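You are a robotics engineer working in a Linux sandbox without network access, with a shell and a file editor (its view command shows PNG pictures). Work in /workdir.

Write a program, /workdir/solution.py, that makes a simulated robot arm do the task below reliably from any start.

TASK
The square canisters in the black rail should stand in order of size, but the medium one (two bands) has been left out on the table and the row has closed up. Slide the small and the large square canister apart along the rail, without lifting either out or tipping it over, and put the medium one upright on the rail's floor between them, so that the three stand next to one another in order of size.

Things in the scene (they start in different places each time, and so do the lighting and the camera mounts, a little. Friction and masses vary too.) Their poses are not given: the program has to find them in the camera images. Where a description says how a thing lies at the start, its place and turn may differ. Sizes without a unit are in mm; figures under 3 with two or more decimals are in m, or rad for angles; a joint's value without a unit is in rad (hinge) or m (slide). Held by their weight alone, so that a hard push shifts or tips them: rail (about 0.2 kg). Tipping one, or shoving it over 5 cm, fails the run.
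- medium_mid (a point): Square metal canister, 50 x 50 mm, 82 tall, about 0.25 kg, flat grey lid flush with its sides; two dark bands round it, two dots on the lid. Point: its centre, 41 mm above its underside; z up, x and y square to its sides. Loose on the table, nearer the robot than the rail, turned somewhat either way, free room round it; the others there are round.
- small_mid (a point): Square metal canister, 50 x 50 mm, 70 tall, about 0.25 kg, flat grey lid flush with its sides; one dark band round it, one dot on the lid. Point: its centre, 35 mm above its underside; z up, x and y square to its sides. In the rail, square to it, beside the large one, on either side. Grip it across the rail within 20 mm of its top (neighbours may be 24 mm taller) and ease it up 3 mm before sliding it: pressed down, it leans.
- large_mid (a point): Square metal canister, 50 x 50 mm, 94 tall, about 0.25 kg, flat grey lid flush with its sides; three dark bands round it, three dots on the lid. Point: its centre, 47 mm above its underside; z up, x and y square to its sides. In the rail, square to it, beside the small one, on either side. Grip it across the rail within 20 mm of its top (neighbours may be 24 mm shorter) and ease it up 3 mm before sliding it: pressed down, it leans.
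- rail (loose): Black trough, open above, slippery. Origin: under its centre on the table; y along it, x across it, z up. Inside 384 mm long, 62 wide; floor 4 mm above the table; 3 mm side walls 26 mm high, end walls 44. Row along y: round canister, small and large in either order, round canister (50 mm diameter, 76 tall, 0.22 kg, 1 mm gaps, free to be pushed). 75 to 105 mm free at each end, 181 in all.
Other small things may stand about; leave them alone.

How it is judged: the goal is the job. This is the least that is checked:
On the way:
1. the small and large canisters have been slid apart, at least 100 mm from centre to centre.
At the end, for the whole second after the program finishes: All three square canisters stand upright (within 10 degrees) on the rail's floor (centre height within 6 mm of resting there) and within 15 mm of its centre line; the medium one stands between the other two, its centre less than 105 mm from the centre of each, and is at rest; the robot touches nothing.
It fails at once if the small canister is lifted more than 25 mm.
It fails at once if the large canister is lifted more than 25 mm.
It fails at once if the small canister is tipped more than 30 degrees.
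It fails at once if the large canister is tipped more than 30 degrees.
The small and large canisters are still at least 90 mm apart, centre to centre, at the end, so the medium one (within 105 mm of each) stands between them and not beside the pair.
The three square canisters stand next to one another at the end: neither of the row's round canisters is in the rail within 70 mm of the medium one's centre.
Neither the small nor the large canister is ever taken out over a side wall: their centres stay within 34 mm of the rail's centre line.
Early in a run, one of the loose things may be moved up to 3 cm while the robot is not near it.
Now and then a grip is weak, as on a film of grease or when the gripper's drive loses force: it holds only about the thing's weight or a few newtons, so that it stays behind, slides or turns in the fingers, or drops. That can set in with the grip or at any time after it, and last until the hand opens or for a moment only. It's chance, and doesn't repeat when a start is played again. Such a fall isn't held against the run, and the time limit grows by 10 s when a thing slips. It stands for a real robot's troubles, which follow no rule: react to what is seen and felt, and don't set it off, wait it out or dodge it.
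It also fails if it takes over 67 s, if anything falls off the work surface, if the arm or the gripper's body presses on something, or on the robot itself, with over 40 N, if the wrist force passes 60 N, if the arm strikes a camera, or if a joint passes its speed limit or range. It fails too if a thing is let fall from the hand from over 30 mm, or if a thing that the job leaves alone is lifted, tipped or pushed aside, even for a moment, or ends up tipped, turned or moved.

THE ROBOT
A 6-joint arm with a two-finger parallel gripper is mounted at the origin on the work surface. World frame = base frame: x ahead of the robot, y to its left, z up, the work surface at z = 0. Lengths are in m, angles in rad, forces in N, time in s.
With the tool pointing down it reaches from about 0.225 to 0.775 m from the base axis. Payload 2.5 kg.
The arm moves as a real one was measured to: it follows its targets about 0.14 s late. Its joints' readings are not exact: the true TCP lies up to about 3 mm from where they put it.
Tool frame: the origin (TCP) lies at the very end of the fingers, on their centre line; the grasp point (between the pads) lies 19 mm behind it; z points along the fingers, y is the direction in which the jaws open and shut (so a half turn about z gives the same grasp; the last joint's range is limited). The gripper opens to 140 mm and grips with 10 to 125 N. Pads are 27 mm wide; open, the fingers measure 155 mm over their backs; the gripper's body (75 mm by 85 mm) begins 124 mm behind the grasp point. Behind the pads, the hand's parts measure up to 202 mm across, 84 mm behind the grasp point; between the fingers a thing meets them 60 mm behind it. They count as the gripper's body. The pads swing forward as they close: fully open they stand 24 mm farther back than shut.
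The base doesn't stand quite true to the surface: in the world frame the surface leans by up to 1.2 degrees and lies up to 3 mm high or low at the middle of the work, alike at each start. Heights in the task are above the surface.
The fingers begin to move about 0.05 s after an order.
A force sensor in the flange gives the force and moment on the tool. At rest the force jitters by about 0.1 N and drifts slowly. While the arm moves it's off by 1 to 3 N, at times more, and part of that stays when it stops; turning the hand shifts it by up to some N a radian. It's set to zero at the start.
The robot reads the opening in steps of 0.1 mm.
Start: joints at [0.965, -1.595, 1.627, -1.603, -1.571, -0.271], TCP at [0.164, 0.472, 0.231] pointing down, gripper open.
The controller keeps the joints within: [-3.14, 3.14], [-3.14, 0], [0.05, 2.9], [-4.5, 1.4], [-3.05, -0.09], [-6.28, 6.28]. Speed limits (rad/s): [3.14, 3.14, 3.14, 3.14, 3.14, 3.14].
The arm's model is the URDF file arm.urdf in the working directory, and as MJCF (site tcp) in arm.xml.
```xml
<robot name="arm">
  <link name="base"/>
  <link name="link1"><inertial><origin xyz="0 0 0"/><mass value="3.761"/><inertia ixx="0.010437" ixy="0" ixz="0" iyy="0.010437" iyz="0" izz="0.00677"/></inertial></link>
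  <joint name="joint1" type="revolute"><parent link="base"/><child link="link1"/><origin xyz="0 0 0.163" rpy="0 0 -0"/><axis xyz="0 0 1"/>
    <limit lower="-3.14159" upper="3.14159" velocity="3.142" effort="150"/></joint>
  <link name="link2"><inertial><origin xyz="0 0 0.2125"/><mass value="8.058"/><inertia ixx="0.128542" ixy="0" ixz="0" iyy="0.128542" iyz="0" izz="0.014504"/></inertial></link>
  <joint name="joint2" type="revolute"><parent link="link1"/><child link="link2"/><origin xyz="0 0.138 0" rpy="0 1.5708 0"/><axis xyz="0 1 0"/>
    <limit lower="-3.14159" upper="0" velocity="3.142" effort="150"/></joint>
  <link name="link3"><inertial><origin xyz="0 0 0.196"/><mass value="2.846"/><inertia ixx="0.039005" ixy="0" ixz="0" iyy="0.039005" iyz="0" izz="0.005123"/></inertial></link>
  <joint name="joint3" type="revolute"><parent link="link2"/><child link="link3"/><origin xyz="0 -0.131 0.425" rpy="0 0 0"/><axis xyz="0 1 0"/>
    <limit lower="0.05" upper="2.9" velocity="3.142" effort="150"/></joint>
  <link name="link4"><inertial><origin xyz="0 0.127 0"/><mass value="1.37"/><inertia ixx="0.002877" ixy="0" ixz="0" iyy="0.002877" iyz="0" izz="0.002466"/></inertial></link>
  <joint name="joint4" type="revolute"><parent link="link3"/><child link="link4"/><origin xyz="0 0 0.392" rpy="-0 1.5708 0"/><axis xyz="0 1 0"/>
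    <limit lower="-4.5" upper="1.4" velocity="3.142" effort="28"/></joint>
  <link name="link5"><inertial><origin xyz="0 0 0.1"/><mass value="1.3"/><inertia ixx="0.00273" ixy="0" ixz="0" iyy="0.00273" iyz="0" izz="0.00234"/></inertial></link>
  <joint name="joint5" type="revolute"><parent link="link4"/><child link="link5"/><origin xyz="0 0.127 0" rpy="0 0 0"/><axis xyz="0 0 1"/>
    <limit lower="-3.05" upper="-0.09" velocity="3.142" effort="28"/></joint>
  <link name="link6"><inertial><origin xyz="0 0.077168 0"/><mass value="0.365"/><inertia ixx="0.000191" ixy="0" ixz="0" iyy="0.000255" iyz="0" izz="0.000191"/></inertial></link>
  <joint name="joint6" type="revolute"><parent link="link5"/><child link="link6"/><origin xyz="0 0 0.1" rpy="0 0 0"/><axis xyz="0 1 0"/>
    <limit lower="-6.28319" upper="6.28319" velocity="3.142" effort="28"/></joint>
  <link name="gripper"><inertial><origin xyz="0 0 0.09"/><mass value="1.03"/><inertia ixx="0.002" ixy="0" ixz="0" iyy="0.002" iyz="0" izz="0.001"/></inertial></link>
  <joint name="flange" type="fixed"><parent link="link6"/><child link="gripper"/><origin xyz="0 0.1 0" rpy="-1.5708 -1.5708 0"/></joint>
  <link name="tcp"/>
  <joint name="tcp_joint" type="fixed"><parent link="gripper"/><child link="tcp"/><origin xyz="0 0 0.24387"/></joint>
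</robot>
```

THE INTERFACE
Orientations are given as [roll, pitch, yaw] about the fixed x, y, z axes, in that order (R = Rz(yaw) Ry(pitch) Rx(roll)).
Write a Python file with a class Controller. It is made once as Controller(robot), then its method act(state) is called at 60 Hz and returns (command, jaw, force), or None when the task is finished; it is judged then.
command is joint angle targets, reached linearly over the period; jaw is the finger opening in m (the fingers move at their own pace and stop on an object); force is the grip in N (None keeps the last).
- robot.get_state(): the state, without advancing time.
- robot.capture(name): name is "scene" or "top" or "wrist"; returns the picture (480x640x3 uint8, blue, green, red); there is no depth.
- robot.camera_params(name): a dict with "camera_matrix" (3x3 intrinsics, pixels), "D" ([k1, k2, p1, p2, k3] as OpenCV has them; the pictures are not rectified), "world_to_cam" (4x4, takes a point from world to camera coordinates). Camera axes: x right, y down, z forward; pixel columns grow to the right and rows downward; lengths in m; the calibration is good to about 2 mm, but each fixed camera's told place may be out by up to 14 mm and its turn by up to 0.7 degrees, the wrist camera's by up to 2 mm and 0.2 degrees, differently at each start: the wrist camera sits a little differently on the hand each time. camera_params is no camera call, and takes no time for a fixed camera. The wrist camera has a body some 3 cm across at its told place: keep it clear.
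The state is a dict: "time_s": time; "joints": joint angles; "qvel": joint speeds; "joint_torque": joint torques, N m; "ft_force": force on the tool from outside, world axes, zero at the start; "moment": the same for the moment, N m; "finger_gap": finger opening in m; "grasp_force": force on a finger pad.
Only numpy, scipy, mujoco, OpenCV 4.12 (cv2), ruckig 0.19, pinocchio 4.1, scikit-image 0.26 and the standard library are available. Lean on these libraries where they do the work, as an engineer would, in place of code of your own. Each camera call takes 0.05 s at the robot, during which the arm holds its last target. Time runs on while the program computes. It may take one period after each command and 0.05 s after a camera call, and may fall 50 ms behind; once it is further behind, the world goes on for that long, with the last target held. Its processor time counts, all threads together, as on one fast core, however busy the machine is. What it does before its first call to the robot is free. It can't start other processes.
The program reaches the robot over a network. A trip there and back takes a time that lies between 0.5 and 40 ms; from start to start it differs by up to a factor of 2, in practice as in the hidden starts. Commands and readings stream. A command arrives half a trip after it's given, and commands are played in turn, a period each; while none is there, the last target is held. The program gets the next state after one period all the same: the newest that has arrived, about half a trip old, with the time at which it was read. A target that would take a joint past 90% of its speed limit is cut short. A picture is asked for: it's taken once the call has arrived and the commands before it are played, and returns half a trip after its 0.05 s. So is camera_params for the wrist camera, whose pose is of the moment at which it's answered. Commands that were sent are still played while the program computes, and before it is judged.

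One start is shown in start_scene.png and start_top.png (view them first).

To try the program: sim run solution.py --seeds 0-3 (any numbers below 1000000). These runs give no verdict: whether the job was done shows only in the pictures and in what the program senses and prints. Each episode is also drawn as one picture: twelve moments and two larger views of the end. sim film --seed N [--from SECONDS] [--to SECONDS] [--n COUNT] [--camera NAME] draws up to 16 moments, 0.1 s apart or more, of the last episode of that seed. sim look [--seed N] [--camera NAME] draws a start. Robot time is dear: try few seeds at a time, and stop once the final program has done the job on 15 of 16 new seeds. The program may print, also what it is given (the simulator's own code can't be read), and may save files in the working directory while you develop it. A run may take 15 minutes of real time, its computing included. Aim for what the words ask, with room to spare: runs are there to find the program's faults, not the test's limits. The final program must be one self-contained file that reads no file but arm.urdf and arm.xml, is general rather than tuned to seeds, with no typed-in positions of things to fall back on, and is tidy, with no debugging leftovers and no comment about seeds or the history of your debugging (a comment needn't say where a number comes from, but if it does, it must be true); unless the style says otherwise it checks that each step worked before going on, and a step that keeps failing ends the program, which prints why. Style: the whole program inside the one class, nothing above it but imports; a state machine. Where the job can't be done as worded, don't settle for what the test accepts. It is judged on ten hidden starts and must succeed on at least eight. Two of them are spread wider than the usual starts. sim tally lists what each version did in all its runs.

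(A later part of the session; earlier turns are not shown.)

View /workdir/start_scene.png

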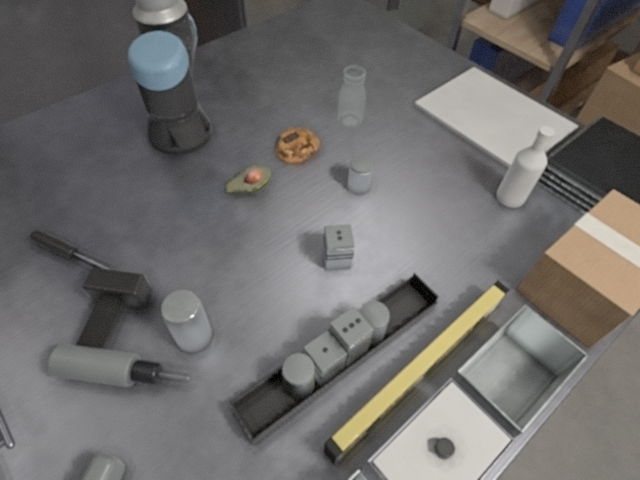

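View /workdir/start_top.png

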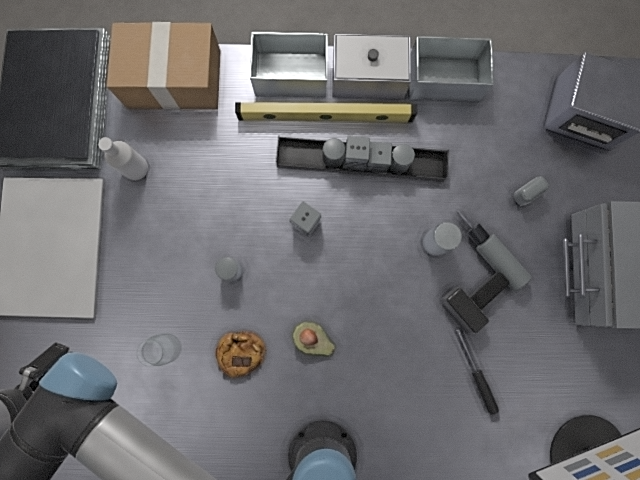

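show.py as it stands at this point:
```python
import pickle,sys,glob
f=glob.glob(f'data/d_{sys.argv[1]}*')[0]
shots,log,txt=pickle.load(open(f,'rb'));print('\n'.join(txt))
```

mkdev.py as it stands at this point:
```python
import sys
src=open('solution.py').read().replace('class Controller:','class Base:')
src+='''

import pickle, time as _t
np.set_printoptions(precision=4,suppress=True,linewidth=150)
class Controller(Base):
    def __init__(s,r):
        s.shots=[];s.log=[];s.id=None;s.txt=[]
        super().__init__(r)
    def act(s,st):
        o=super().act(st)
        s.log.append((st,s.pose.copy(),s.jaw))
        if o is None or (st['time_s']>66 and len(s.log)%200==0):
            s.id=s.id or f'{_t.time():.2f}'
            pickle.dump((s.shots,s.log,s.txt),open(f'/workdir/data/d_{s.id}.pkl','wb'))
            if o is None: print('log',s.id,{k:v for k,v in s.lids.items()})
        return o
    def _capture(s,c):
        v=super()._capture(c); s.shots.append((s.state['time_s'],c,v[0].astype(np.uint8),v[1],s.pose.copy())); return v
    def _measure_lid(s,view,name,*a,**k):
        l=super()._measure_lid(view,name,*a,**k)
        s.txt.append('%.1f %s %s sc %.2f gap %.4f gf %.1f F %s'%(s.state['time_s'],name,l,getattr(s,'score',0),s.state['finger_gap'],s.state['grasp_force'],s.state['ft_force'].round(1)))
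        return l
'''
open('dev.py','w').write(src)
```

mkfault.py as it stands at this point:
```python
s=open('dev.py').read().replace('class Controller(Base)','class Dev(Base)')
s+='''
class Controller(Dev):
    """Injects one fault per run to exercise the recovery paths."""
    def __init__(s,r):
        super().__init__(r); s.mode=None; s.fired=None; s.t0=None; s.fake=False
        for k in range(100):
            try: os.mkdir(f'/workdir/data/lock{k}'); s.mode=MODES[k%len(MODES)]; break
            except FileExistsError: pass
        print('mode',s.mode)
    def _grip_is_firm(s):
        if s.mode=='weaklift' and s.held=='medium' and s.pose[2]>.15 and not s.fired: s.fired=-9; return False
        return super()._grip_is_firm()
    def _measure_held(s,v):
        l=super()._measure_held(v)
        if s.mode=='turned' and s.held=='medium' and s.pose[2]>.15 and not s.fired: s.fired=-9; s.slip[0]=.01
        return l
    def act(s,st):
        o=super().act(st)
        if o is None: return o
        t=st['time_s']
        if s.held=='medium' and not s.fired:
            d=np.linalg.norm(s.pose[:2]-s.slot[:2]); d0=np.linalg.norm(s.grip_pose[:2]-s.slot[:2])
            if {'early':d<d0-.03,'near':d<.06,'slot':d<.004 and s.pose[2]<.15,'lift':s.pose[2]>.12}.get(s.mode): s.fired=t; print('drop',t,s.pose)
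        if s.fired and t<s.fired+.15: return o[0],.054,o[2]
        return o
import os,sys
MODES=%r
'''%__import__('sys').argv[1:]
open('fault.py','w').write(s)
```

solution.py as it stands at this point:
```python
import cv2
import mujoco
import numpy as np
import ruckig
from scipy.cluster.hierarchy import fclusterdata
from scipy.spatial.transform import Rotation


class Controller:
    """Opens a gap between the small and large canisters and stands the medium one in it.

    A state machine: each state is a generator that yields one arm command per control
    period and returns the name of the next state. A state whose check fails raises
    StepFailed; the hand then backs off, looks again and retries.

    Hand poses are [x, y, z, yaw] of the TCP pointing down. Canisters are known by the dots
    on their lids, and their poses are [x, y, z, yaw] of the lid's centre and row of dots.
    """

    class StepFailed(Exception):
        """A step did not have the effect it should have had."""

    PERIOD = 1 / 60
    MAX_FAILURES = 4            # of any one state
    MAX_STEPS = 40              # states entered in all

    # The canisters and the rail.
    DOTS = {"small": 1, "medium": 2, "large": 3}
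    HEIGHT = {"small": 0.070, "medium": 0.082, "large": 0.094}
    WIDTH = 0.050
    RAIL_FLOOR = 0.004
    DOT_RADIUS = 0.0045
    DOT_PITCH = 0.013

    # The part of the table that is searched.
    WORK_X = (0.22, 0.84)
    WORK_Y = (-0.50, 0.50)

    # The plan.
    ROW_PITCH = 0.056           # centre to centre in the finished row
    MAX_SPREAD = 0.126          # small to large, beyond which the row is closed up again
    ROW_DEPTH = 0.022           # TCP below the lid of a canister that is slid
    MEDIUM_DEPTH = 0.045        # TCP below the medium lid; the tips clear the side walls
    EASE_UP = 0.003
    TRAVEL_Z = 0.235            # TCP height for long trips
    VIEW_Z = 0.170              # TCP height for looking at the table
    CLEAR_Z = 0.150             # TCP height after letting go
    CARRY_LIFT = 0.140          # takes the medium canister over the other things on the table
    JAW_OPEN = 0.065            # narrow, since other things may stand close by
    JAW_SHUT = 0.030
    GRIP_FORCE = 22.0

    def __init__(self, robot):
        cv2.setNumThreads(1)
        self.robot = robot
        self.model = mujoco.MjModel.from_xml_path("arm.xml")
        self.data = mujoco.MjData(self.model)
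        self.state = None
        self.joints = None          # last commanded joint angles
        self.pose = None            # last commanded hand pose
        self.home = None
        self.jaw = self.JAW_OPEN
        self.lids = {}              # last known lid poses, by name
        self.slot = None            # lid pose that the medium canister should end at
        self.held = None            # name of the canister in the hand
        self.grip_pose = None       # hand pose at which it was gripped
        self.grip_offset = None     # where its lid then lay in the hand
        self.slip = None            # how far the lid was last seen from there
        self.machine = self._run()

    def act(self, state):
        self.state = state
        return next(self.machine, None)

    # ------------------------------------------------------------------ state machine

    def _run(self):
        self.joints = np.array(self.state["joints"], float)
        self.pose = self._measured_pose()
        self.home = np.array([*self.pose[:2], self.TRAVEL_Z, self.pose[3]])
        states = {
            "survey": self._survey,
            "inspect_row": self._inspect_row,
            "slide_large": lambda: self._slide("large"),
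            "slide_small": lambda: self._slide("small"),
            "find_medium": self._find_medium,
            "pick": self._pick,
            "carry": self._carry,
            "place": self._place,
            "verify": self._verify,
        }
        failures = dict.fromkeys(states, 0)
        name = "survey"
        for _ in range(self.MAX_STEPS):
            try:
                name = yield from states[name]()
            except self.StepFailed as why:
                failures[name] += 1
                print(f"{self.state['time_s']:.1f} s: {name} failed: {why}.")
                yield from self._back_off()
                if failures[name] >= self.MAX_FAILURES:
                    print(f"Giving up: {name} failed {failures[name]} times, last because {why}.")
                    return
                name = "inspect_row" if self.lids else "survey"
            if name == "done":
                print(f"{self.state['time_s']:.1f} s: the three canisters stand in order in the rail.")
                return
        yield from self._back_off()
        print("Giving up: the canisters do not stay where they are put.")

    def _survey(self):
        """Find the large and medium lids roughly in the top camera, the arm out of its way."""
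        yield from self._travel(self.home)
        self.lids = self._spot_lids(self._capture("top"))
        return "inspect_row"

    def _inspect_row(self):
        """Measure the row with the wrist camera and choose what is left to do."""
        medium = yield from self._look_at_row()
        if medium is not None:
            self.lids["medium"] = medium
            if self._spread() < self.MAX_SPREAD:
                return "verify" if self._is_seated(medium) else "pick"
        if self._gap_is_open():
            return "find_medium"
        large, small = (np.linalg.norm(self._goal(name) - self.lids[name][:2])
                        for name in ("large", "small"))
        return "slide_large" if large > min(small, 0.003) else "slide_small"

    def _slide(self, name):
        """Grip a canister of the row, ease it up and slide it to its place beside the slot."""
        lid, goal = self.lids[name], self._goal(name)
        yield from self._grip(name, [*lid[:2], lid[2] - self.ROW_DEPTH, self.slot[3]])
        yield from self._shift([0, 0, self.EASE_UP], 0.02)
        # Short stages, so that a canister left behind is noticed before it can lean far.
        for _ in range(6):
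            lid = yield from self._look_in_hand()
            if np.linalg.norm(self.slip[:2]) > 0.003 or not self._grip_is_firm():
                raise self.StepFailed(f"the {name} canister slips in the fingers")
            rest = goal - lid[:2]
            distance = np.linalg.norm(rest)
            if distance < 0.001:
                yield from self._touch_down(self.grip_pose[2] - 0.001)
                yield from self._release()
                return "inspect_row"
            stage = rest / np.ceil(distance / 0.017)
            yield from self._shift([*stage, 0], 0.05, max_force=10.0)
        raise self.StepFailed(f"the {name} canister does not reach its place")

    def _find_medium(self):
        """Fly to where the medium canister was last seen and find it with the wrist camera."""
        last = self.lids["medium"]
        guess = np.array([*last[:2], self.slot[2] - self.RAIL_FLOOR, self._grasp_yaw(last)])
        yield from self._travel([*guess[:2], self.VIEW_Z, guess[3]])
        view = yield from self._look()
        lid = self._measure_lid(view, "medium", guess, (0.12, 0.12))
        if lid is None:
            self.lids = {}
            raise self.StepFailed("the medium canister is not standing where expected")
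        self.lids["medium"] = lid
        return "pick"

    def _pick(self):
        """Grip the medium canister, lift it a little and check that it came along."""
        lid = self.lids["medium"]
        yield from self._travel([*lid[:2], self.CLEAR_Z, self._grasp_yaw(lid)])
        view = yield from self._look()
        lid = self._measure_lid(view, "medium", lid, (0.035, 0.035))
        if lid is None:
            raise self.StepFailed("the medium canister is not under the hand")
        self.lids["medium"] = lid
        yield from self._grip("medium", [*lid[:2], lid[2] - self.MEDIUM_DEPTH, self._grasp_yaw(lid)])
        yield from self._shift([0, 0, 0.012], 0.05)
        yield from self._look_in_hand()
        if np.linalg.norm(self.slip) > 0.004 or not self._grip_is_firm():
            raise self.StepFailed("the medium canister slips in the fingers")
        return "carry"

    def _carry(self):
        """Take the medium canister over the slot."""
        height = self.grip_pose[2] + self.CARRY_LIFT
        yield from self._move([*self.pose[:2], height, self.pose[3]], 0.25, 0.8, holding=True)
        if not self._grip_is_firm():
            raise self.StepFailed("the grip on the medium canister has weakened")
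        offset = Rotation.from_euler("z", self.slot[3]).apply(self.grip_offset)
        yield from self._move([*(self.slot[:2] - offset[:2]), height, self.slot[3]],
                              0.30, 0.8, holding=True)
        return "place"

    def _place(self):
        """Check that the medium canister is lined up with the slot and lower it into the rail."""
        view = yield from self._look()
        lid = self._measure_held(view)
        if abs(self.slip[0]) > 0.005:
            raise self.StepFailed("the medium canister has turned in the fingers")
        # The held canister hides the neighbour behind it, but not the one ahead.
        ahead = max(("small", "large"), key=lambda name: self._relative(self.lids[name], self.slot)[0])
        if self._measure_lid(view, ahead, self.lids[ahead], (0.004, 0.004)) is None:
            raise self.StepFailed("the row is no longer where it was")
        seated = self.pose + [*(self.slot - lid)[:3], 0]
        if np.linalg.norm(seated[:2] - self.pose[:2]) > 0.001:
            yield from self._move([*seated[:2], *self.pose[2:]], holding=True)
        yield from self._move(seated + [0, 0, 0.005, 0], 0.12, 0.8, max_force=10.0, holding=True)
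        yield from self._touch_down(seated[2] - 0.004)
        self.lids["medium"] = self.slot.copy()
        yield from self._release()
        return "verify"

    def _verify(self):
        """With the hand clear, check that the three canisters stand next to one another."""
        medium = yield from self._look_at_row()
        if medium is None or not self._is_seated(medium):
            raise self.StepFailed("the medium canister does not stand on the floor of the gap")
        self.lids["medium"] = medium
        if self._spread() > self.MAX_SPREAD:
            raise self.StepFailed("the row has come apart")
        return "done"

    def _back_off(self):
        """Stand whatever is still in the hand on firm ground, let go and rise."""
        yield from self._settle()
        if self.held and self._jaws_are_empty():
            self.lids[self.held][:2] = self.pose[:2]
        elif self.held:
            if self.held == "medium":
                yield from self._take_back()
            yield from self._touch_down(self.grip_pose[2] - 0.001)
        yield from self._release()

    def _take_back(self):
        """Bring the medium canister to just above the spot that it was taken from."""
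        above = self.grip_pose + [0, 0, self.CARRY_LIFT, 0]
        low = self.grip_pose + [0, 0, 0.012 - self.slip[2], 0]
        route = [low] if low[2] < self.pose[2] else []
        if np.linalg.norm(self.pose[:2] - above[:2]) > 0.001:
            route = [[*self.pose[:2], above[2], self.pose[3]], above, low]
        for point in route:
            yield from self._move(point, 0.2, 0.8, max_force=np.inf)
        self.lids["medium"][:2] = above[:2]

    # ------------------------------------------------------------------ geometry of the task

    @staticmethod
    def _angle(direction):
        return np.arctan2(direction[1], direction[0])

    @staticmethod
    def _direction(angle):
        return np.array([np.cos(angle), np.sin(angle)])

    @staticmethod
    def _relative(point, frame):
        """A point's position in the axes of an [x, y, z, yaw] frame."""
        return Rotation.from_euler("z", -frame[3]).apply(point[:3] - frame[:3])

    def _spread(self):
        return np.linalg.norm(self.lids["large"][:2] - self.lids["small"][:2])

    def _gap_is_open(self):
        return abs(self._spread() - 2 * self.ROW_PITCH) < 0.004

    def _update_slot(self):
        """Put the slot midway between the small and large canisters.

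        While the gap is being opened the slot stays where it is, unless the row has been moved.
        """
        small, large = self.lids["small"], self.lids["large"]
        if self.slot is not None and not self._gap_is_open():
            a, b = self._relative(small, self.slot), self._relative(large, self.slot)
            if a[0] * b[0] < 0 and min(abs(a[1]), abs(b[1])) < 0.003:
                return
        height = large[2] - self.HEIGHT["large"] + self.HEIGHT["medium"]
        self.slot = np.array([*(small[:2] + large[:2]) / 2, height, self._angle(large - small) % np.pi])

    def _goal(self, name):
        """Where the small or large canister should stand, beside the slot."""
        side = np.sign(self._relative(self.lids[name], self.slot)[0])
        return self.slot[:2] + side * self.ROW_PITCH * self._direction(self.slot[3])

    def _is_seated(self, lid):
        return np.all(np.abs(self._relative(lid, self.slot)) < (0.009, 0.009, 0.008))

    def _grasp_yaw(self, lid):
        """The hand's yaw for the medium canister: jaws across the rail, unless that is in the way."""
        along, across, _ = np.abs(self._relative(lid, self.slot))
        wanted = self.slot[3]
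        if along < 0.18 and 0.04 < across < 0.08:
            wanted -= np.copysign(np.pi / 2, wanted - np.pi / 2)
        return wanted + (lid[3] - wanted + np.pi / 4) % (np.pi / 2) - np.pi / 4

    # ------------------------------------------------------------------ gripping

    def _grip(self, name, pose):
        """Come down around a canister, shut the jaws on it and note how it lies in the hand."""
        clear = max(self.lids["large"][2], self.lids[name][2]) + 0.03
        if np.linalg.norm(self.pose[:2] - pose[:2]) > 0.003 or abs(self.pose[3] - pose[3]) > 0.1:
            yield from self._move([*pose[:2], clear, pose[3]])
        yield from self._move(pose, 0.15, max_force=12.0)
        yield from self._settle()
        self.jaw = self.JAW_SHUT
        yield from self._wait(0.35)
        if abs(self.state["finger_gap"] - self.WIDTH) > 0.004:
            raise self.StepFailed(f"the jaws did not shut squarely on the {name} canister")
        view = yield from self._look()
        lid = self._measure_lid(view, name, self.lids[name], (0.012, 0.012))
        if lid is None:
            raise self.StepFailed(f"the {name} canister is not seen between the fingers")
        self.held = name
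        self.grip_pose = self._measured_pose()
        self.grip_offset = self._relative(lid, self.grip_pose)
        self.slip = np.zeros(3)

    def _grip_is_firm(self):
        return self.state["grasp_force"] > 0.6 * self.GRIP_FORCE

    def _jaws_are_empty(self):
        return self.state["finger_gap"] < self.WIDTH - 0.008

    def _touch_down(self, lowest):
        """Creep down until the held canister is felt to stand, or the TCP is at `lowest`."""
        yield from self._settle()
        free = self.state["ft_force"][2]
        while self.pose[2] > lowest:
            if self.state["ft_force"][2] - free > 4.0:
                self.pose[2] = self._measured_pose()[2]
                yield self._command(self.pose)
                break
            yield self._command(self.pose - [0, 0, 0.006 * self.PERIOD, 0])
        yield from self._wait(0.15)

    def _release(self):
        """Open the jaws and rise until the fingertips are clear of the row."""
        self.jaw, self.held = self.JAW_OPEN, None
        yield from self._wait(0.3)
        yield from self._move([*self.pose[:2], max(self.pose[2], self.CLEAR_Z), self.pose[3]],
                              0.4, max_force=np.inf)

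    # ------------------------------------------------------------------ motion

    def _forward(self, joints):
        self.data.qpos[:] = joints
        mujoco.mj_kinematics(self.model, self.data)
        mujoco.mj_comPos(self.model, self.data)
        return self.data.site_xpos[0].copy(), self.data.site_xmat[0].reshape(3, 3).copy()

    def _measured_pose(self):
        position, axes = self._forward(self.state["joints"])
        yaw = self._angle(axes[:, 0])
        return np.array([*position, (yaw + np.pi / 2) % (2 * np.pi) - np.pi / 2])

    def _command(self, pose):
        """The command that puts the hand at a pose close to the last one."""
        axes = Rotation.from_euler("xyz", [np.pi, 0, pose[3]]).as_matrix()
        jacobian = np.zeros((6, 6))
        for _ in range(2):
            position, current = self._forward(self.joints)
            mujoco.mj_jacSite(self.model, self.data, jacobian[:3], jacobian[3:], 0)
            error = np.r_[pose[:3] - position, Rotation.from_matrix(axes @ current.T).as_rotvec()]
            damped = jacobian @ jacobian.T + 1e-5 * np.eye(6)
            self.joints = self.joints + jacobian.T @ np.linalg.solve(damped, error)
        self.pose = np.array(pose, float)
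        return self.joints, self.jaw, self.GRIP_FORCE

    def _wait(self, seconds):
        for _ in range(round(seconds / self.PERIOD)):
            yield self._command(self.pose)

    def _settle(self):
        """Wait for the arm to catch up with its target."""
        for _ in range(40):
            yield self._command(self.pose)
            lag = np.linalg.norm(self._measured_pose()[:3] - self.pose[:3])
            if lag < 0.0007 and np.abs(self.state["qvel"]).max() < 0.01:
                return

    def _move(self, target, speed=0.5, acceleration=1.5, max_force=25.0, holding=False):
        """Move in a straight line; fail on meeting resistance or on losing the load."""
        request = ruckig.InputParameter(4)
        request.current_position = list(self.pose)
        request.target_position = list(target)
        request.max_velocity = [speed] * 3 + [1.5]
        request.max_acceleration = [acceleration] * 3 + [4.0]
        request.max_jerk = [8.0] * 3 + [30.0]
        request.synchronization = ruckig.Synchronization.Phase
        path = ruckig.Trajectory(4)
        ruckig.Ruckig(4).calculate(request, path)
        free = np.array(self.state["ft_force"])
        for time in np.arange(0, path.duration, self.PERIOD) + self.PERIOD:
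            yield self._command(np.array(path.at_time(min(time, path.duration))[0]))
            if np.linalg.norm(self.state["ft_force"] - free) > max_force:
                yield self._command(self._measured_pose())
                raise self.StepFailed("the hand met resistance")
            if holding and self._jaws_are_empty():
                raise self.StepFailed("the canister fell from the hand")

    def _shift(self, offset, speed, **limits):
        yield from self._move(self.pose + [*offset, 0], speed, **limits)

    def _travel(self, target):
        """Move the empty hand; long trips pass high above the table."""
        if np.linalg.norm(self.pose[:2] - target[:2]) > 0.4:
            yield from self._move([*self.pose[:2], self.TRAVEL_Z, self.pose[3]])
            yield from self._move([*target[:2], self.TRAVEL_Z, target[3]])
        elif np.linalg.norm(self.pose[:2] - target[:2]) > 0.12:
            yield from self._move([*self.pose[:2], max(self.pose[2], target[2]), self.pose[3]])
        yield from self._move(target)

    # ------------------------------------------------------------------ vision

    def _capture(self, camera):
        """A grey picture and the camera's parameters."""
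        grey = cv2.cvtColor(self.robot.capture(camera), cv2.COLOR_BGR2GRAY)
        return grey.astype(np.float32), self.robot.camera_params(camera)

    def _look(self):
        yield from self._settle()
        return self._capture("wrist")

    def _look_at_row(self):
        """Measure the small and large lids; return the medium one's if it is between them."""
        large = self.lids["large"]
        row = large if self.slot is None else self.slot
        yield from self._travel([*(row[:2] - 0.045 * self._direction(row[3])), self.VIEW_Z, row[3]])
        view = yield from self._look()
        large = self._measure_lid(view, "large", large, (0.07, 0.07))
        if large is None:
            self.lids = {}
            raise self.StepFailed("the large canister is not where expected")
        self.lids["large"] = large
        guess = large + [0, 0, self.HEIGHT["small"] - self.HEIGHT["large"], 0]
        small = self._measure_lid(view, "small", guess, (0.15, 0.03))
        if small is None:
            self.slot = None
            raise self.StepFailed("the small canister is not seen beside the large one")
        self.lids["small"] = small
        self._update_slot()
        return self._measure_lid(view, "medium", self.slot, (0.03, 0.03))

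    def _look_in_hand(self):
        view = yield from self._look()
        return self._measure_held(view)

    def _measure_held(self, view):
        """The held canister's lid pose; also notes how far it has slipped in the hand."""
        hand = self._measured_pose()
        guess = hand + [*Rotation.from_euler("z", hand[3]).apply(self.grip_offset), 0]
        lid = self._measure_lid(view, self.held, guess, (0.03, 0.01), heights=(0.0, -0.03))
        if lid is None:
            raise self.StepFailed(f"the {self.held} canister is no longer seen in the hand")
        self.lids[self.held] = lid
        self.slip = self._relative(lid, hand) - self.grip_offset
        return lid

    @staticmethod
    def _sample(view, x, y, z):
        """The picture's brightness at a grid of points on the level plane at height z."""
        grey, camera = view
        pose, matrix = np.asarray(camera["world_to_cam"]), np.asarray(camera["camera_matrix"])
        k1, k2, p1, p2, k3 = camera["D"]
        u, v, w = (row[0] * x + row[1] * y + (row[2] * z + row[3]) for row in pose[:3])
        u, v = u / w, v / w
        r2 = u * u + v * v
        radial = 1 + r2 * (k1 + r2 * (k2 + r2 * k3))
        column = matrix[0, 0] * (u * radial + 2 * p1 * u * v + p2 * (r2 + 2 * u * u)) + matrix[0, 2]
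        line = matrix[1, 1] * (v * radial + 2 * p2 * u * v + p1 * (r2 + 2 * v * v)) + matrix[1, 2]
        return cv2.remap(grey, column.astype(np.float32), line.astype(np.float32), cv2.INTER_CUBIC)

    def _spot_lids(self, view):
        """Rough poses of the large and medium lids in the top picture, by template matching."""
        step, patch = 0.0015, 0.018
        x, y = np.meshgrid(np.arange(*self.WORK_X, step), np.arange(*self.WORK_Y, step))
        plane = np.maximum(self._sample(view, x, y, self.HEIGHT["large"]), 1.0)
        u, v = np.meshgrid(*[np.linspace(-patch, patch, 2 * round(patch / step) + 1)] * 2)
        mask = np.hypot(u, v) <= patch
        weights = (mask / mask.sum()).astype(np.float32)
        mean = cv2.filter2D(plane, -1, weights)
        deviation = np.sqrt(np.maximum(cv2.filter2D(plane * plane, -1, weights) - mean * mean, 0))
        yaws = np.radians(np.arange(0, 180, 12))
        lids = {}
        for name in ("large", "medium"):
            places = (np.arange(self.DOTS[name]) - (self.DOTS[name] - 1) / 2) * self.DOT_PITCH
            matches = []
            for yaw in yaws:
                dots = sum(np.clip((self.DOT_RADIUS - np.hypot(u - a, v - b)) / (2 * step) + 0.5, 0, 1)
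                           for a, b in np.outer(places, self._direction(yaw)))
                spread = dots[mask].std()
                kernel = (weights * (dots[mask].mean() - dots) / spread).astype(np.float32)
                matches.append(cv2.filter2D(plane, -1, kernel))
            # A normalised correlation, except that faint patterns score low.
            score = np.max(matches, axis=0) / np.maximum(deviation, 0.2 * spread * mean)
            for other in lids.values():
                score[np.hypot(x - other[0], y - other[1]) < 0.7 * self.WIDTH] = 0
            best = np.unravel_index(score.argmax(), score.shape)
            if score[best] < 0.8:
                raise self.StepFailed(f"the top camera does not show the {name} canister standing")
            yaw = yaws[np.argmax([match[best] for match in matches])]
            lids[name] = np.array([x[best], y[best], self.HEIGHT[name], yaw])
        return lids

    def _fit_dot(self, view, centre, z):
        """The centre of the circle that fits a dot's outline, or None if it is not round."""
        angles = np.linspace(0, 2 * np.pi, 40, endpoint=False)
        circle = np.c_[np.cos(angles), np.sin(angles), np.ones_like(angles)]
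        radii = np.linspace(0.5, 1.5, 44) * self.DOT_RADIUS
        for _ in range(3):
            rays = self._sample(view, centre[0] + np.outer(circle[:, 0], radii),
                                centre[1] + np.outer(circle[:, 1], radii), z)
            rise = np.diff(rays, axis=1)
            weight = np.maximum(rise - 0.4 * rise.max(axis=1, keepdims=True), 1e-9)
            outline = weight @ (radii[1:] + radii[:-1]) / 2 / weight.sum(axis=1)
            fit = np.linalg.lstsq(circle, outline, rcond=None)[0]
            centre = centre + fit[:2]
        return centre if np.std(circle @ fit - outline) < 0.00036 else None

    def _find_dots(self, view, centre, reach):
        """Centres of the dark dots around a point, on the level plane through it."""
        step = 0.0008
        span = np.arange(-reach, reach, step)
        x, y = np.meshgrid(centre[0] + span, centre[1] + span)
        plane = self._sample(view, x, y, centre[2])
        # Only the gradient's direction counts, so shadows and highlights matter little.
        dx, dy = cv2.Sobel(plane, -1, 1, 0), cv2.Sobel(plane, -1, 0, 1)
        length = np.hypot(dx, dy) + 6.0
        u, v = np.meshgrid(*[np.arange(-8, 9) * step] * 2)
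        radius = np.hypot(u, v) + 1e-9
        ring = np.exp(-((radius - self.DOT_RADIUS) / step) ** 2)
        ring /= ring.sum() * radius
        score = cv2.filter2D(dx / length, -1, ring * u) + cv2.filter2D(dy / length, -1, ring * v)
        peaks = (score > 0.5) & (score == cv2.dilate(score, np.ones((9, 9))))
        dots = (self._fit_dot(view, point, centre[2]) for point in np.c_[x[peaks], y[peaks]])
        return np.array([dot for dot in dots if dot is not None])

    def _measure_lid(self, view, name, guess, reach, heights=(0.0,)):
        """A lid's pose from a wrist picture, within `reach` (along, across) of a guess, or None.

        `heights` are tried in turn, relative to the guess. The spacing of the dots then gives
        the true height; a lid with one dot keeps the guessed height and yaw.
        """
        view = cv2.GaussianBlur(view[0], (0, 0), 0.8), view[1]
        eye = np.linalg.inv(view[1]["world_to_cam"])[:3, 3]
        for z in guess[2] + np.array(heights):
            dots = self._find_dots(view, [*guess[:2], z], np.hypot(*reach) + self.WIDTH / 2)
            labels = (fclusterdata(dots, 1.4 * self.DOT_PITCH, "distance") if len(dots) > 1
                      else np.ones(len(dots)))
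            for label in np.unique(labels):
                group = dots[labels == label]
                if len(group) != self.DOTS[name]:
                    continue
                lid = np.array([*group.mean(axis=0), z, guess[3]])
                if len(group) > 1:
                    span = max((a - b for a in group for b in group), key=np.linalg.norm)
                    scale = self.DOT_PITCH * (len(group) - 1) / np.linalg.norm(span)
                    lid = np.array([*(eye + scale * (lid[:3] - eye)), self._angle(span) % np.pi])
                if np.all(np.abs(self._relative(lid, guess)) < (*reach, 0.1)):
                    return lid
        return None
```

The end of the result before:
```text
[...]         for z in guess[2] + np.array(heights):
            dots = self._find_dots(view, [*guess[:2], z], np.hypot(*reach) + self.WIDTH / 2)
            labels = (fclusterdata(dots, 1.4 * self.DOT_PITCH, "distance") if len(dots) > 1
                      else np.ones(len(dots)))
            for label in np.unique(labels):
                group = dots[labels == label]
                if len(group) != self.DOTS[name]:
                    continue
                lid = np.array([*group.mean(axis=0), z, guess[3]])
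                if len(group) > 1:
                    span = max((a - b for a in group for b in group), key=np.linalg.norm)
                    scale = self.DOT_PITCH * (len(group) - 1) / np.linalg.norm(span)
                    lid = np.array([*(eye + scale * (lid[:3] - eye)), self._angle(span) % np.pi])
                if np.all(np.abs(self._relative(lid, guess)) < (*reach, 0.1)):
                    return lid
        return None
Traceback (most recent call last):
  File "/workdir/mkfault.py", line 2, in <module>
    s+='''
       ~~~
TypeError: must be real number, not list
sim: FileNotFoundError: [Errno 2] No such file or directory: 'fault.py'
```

```bash
cd /workdir; python - <<'E'
s=open('mkfault.py').read()
s=s.replace("MODES=%r\n'''%__import__('sys').argv[1:]","MODES='''+repr(__import__('sys').argv[1:])")
open('mkfault.py','w').write(s)
E
rm -rf data/lock*; python mkfault.py early slot turned near; sim run fault.py --seeds 12-15
```

```text
seed 12: ran (40.45 s, 2.32 s of it while the program computed)
  peaks (forces smoothed over 0.04 s; joint_speed as a share of its limit): {'wrist_N': 4.47, 'joint_speed': 0.51}
  printed:
    mode early
    21.6 s: pick failed: the medium canister slips in the fingers.
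    drop 30.7333 [0.5593 0.128  0.1807 1.3998]
    31.0 s: carry failed: the canister fell from the hand.
    33.8 s: find_medium failed: the medium canister is not standing where expected.
    36.4 s: survey failed: the top camera does not show the medium canister standing.
    37.0 s: survey failed: the top camera does not show the medium canister standing.
    37.7 s: survey failed: the top camera does not show the medium canister standing.
    38.4 s: survey failed: the top camera does not show the medium canister standing.
    Giving up: survey failed 4 times, last because the top camera does not show the medium canister standing.
    log 1799218017.33 {}
seed 13: ran (45.95 s, 1.03 s of it while the program computed)
  peaks (forces smoothed over 0.04 s; joint_speed as a share of its limit): {'wrist_N': 7.28, 'joint_speed': 0.47}
  printed:
    mode turned
    24.3 s: place failed: the medium canister has turned in the fingers.
    44.4 s: the three canisters stand in order in the rail.
    log 1799218018.27 {'large': array([0.6894, 0.1241, 0.099 , 1.4651]), 'medium': array([0.6845, 0.0684, 0.0861, 1.4627]), 'small': array([0.6777, 0.0131, 0.075 , 1.4651])}
seed 14: ran (34.11 s, 1.93 s of it while the program computed)
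  peaks (forces smoothed over 0.04 s; joint_speed as a share of its limit): {'wrist_N': 4.26, 'joint_speed': 0.62}
  printed:
    mode slot
    drop 24.1417 [ 0.6457 -0.0918  0.1498  1.7079]
    24.4 s: place failed: the canister fell from the hand.
    27.4 s: find_medium failed: the medium canister is not standing where expected.
    30.1 s: survey failed: the top camera does not show the medium canister standing.
    30.8 s: survey failed: the top camera does not show the medium canister standing.
    31.5 s: survey failed: the top camera does not show the medium canister standing.
    32.1 s: survey failed: the top camera does not show the medium canister standing.
    Giving up: survey failed 4 times, last because the top camera does not show the medium canister standing.
    log 1799218008.14 {}
seed 15: ran (32.17 s, 2.17 s of it while the program computed)
  peaks (forces smoothed over 0.04 s; joint_speed as a share of its limit): {'wrist_N': 6.88, 'joint_speed': 0.54}
  printed:
    mode near
    drop 22.5667 [ 0.6009 -0.101   0.1818  1.3167]
    22.9 s: carry failed: the canister fell from the hand.
    25.3 s: find_medium failed: the medium canister is not standing where expected.
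    28.1 s: survey failed: the top camera does not show the medium canister standing.
    28.8 s: survey failed: the top camera does not show the medium canister standing.
    29.5 s: survey failed: the top camera does not show the medium canister standing.
    30.2 s: survey failed: the top camera does not show the medium canister standing.
    Giving up: survey failed 4 times, last because the top camera does not show the medium canister standing.
    log 1799218005.66 {}
seed 12 drawn, picture: /workdir/pics/film_21_12.png
seed 13 drawn, picture: /workdir/pics/film_21_13.png
seed 14 drawn, picture: /workdir/pics/film_21_14.png
seed 15 drawn, picture: /workdir/pics/film_21_15.png
4 run
```

```bash
cd /workdir; python - <<'E'
import pickle,glob,numpy as np,cv2
rows=[]
for k in('1799218017.33','1799218008.14','1799218005.66'):
    sh=pickle.load(open(glob.glob(f'data/d_{k}*')[0],'rb'))[0]
    w=[s for s in sh if s[1]=='wrist'][-2:]; rows.append(np.hstack([w[0][2],w[1][2],sh[-1][2]]))
cv2.imwrite('m.png',np.vstack(rows))
E
python show.py 1799218017.33 | sed -n 17,30p; sim film --seed 14 --from 24.0 --to 25.1 --n 12 --camera wrist
```

View /workdir/m.png

```text
16.9 medium None sc 0.00 gap 0.0649 gf 0.0 F [-0.3 -0.6  0.3]
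18.2 medium [0.5337 0.149  0.0852 1.3937] sc 0.00 gap 0.0649 gf 0.0 F [-0.6 -0.5  0.2]
19.1 medium [0.5339 0.1492 0.0862 1.395 ] sc 0.00 gap 0.0649 gf 0.0 F [-0.3 -0.3  0.8]
20.9 medium [0.5333 0.1488 0.0847 1.3917] sc 0.00 gap 0.0494 gf 24.1 F [-0.4 -0.   1.5]
21.6 medium [0.5333 0.1492 0.0862 1.3876] sc 0.00 gap 0.0492 gf 22.0 F [-0.6 -0.4 -1.7]
24.7 large [0.6546 0.1101 0.0989 1.4352] sc 0.00 gap 0.0649 gf 0.0 F [-0.3  0.3  0.9]
24.7 small [ 0.6391 -0.0003  0.0749  1.4352] sc 0.00 gap 0.0649 gf 0.0 F [-0.3  0.3  0.9]
24.7 medium None sc 0.00 gap 0.0649 gf 0.0 F [-0.3  0.3  0.9]
26.1 medium [0.5339 0.1491 0.0858 1.3939] sc 0.00 gap 0.0649 gf 0.0 F [-0.5 -0.   0.3]
26.9 medium [0.5339 0.1489 0.0855 1.3908] sc 0.00 gap 0.0649 gf 0.0 F [-0.7 -0.2  0.7]
28.7 medium [0.5334 0.1487 0.0847 1.3866] sc 0.00 gap 0.0495 gf 22.9 F [-0.3 -0.1  2.5]
29.4 medium [0.5331 0.1488 0.0964 1.3859] sc 0.00 gap 0.0495 gf 22.6 F [-0.8  0.1 -2.5]
32.6 large [0.6545 0.1103 0.0975 1.4361] sc 0.00 gap 0.0649 gf 0.0 F [-0.3  0.6 -0. ]
32.6 small [ 0.6389 -0.0007  0.0735  1.4361] sc 0.00 gap 0.0649 gf 0.0 F [-0.3  0.6 -0. ]
picture: /workdir/pics/part_1_14.png
```

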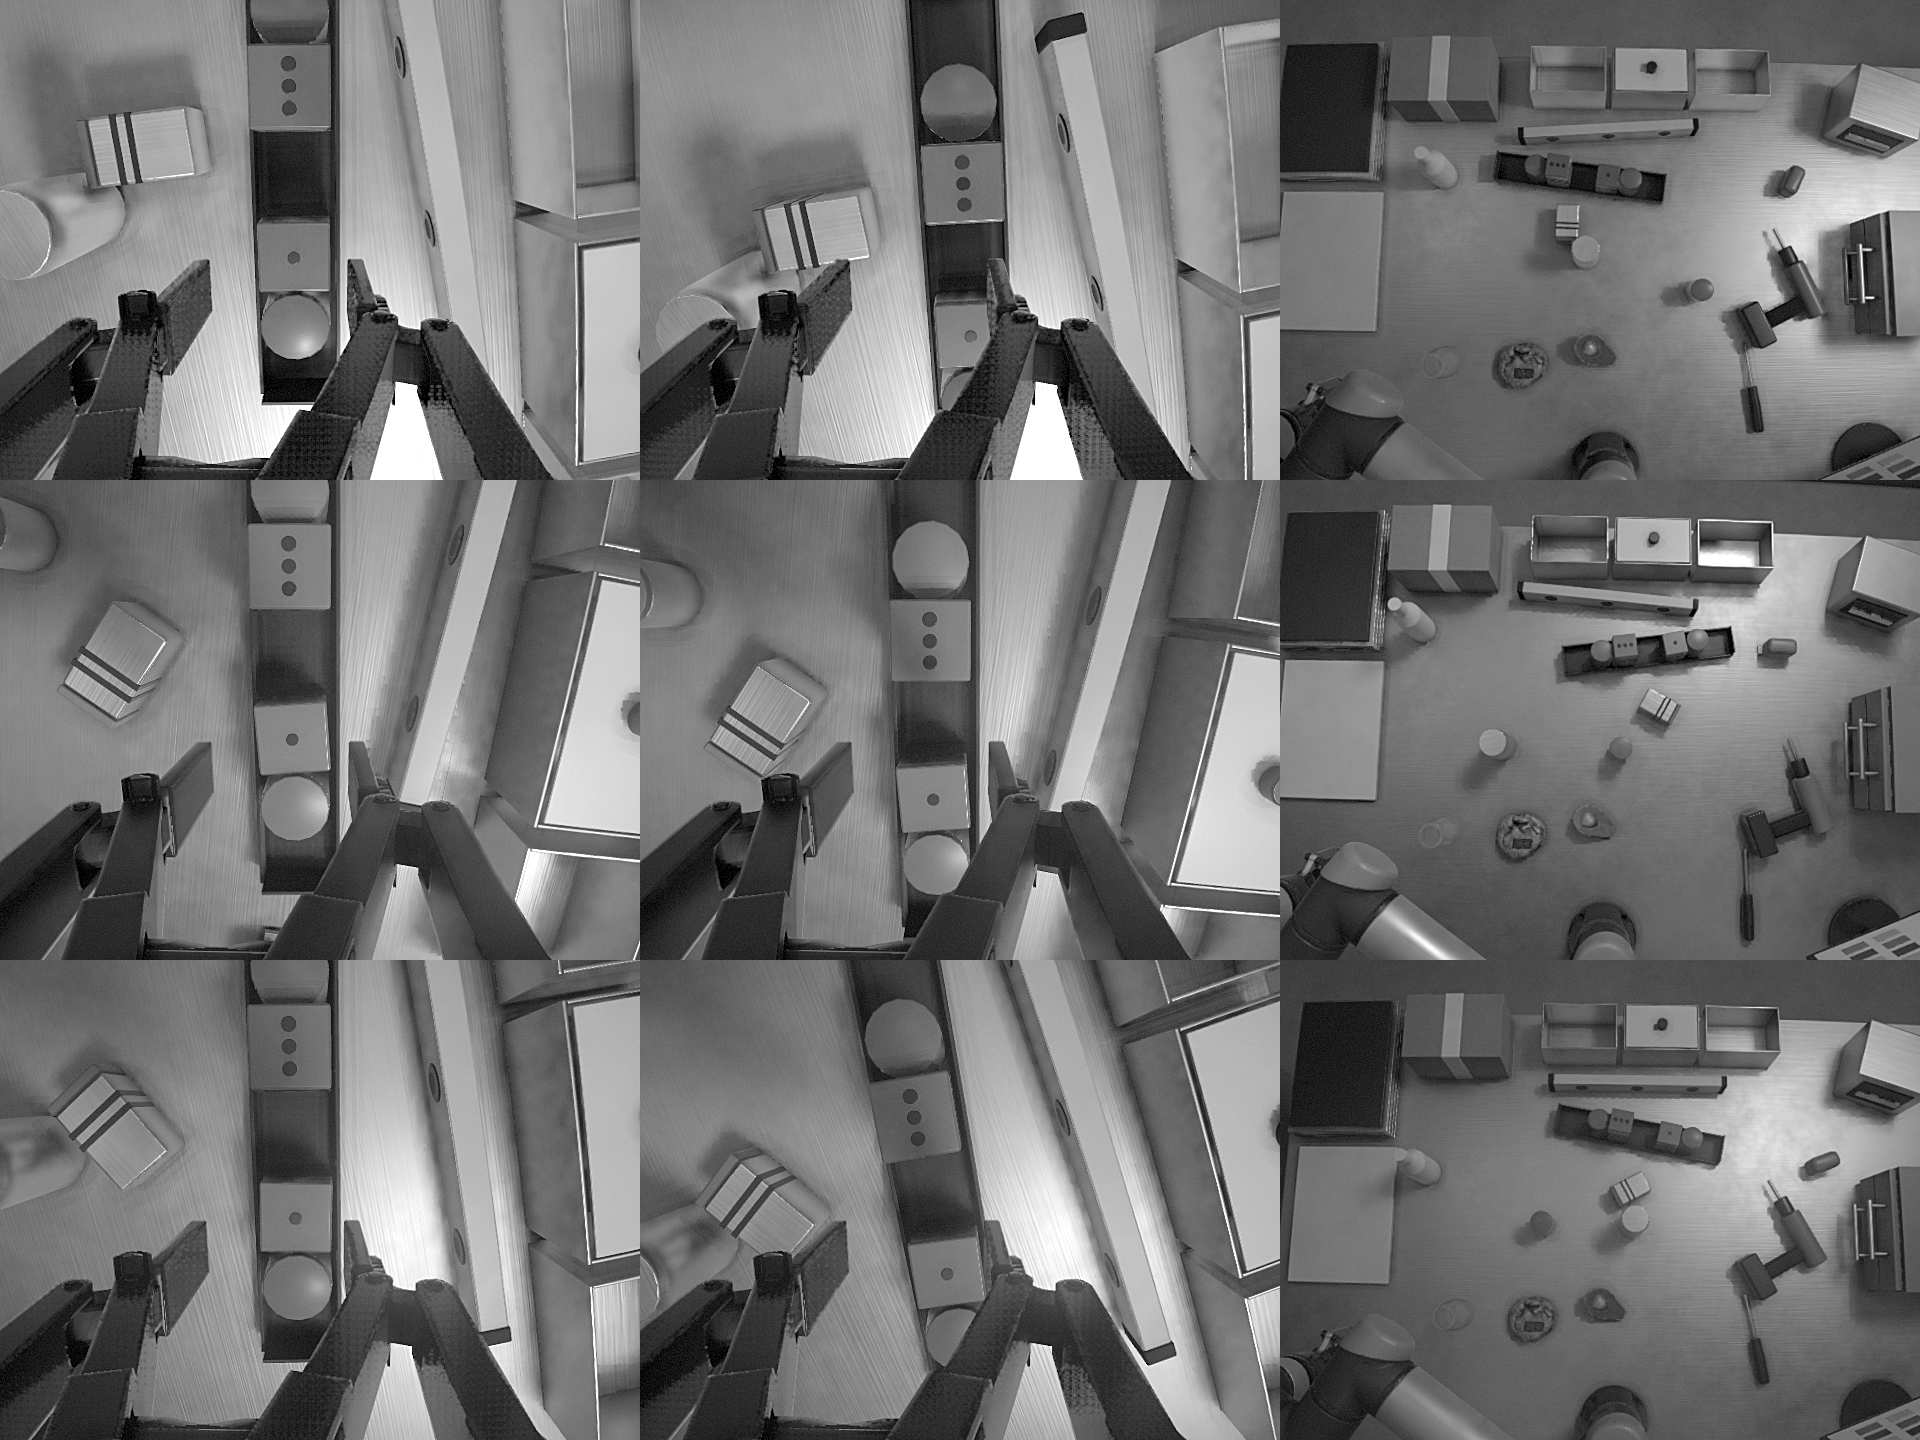

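View /workdir/pics/part_1_14.png

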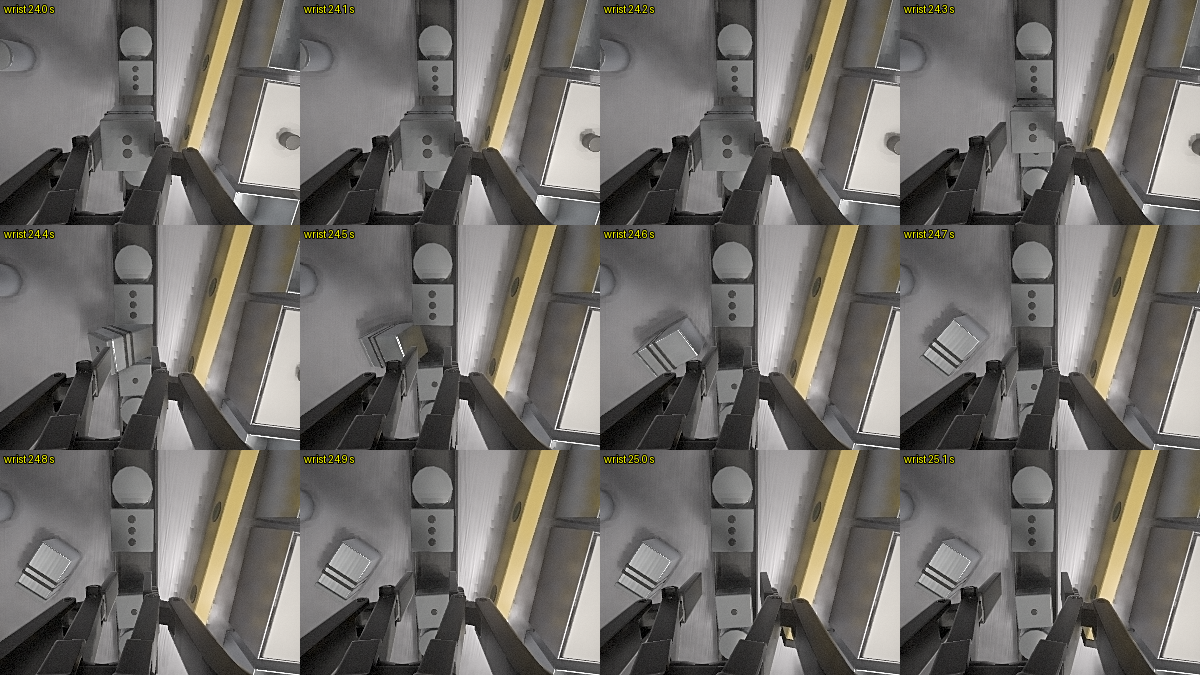

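```bash
cd /workdir; python - <<'E'
s=open('solution.py').read()
def rep(a,b):
    global s
    assert s.count(a)==1,a
    s=s.replace(a,b)
rep('''            for other in lids.values():''','''            score[np.hypot(x, y) > self.REACH] = 0
            for other in lids.values():''')
rep('''    WORK_Y = (-0.50, 0.50)
''','''    WORK_Y = (-0.50, 0.50)
    REACH = 0.80
''')
rep('''        return self._capture("wrist")
''','''        return self._capture("wrist")
''')
rep('''    def _look(self):
''','''    def _look(self):
        """A wrist picture, taken once the arm is still."""
''')
open('solution.py','w').write(s)
s=open('mkfault.py').read()
s=s.replace("s.pose[2]<.15,'lift':s.pose[2]>.12","s.pose[2]<.055,'lift':s.pose[2]>.058")
open('mkfault.py','w').write(s)
E
python mkdev.py; rm -rf data/lock*; python mkfault.py lift slot; sim run fault.py --seeds 16-17
```

```text
seed 16: ran (30.11 s, 0.69 s of it while the program computed)
  peaks (forces smoothed over 0.04 s; joint_speed as a share of its limit): {'wrist_N': 4.46, 'joint_speed': 0.62}
  printed:
    mode lift
    drop 21.8917 [0.4759 0.1842 0.0589 0.7243]
    28.6 s: the three canisters stand in order in the rail.
    log 1799218147.19 {'large': array([ 0.5855, -0.0718,  0.1002,  1.5044]), 'medium': array([ 0.5814, -0.1283,  0.0869,  3.0574]), 'small': array([ 0.5778, -0.1833,  0.0762,  1.5044])}
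seed 17: ran (44.07 s, 1.28 s of it while the program computed)
  peaks (forces smoothed over 0.04 s; joint_speed as a share of its limit): {'wrist_N': 30.42, 'joint_speed': 0.56}
  printed:
    mode slot
    12.8 s: slide_small failed: the small canister slips in the fingers.
    23.7 s: find_medium failed: the medium canister is not standing where expected.
    drop 38.4583 [ 0.5428 -0.0814  0.0546  1.5057]
    42.5 s: the three canisters stand in order in the rail.
    log 1799218183.06 {'large': array([ 0.5458, -0.0257,  0.1011,  1.5077]), 'medium': array([ 0.5433, -0.0861,  0.0902,  1.5051]), 'small': array([ 0.5385, -0.1373,  0.0771,  1.5077])}
seed 16 drawn, picture: /workdir/pics/film_23_16.png
seed 17 drawn, picture: /workdir/pics/film_23_17.png
2 run
```

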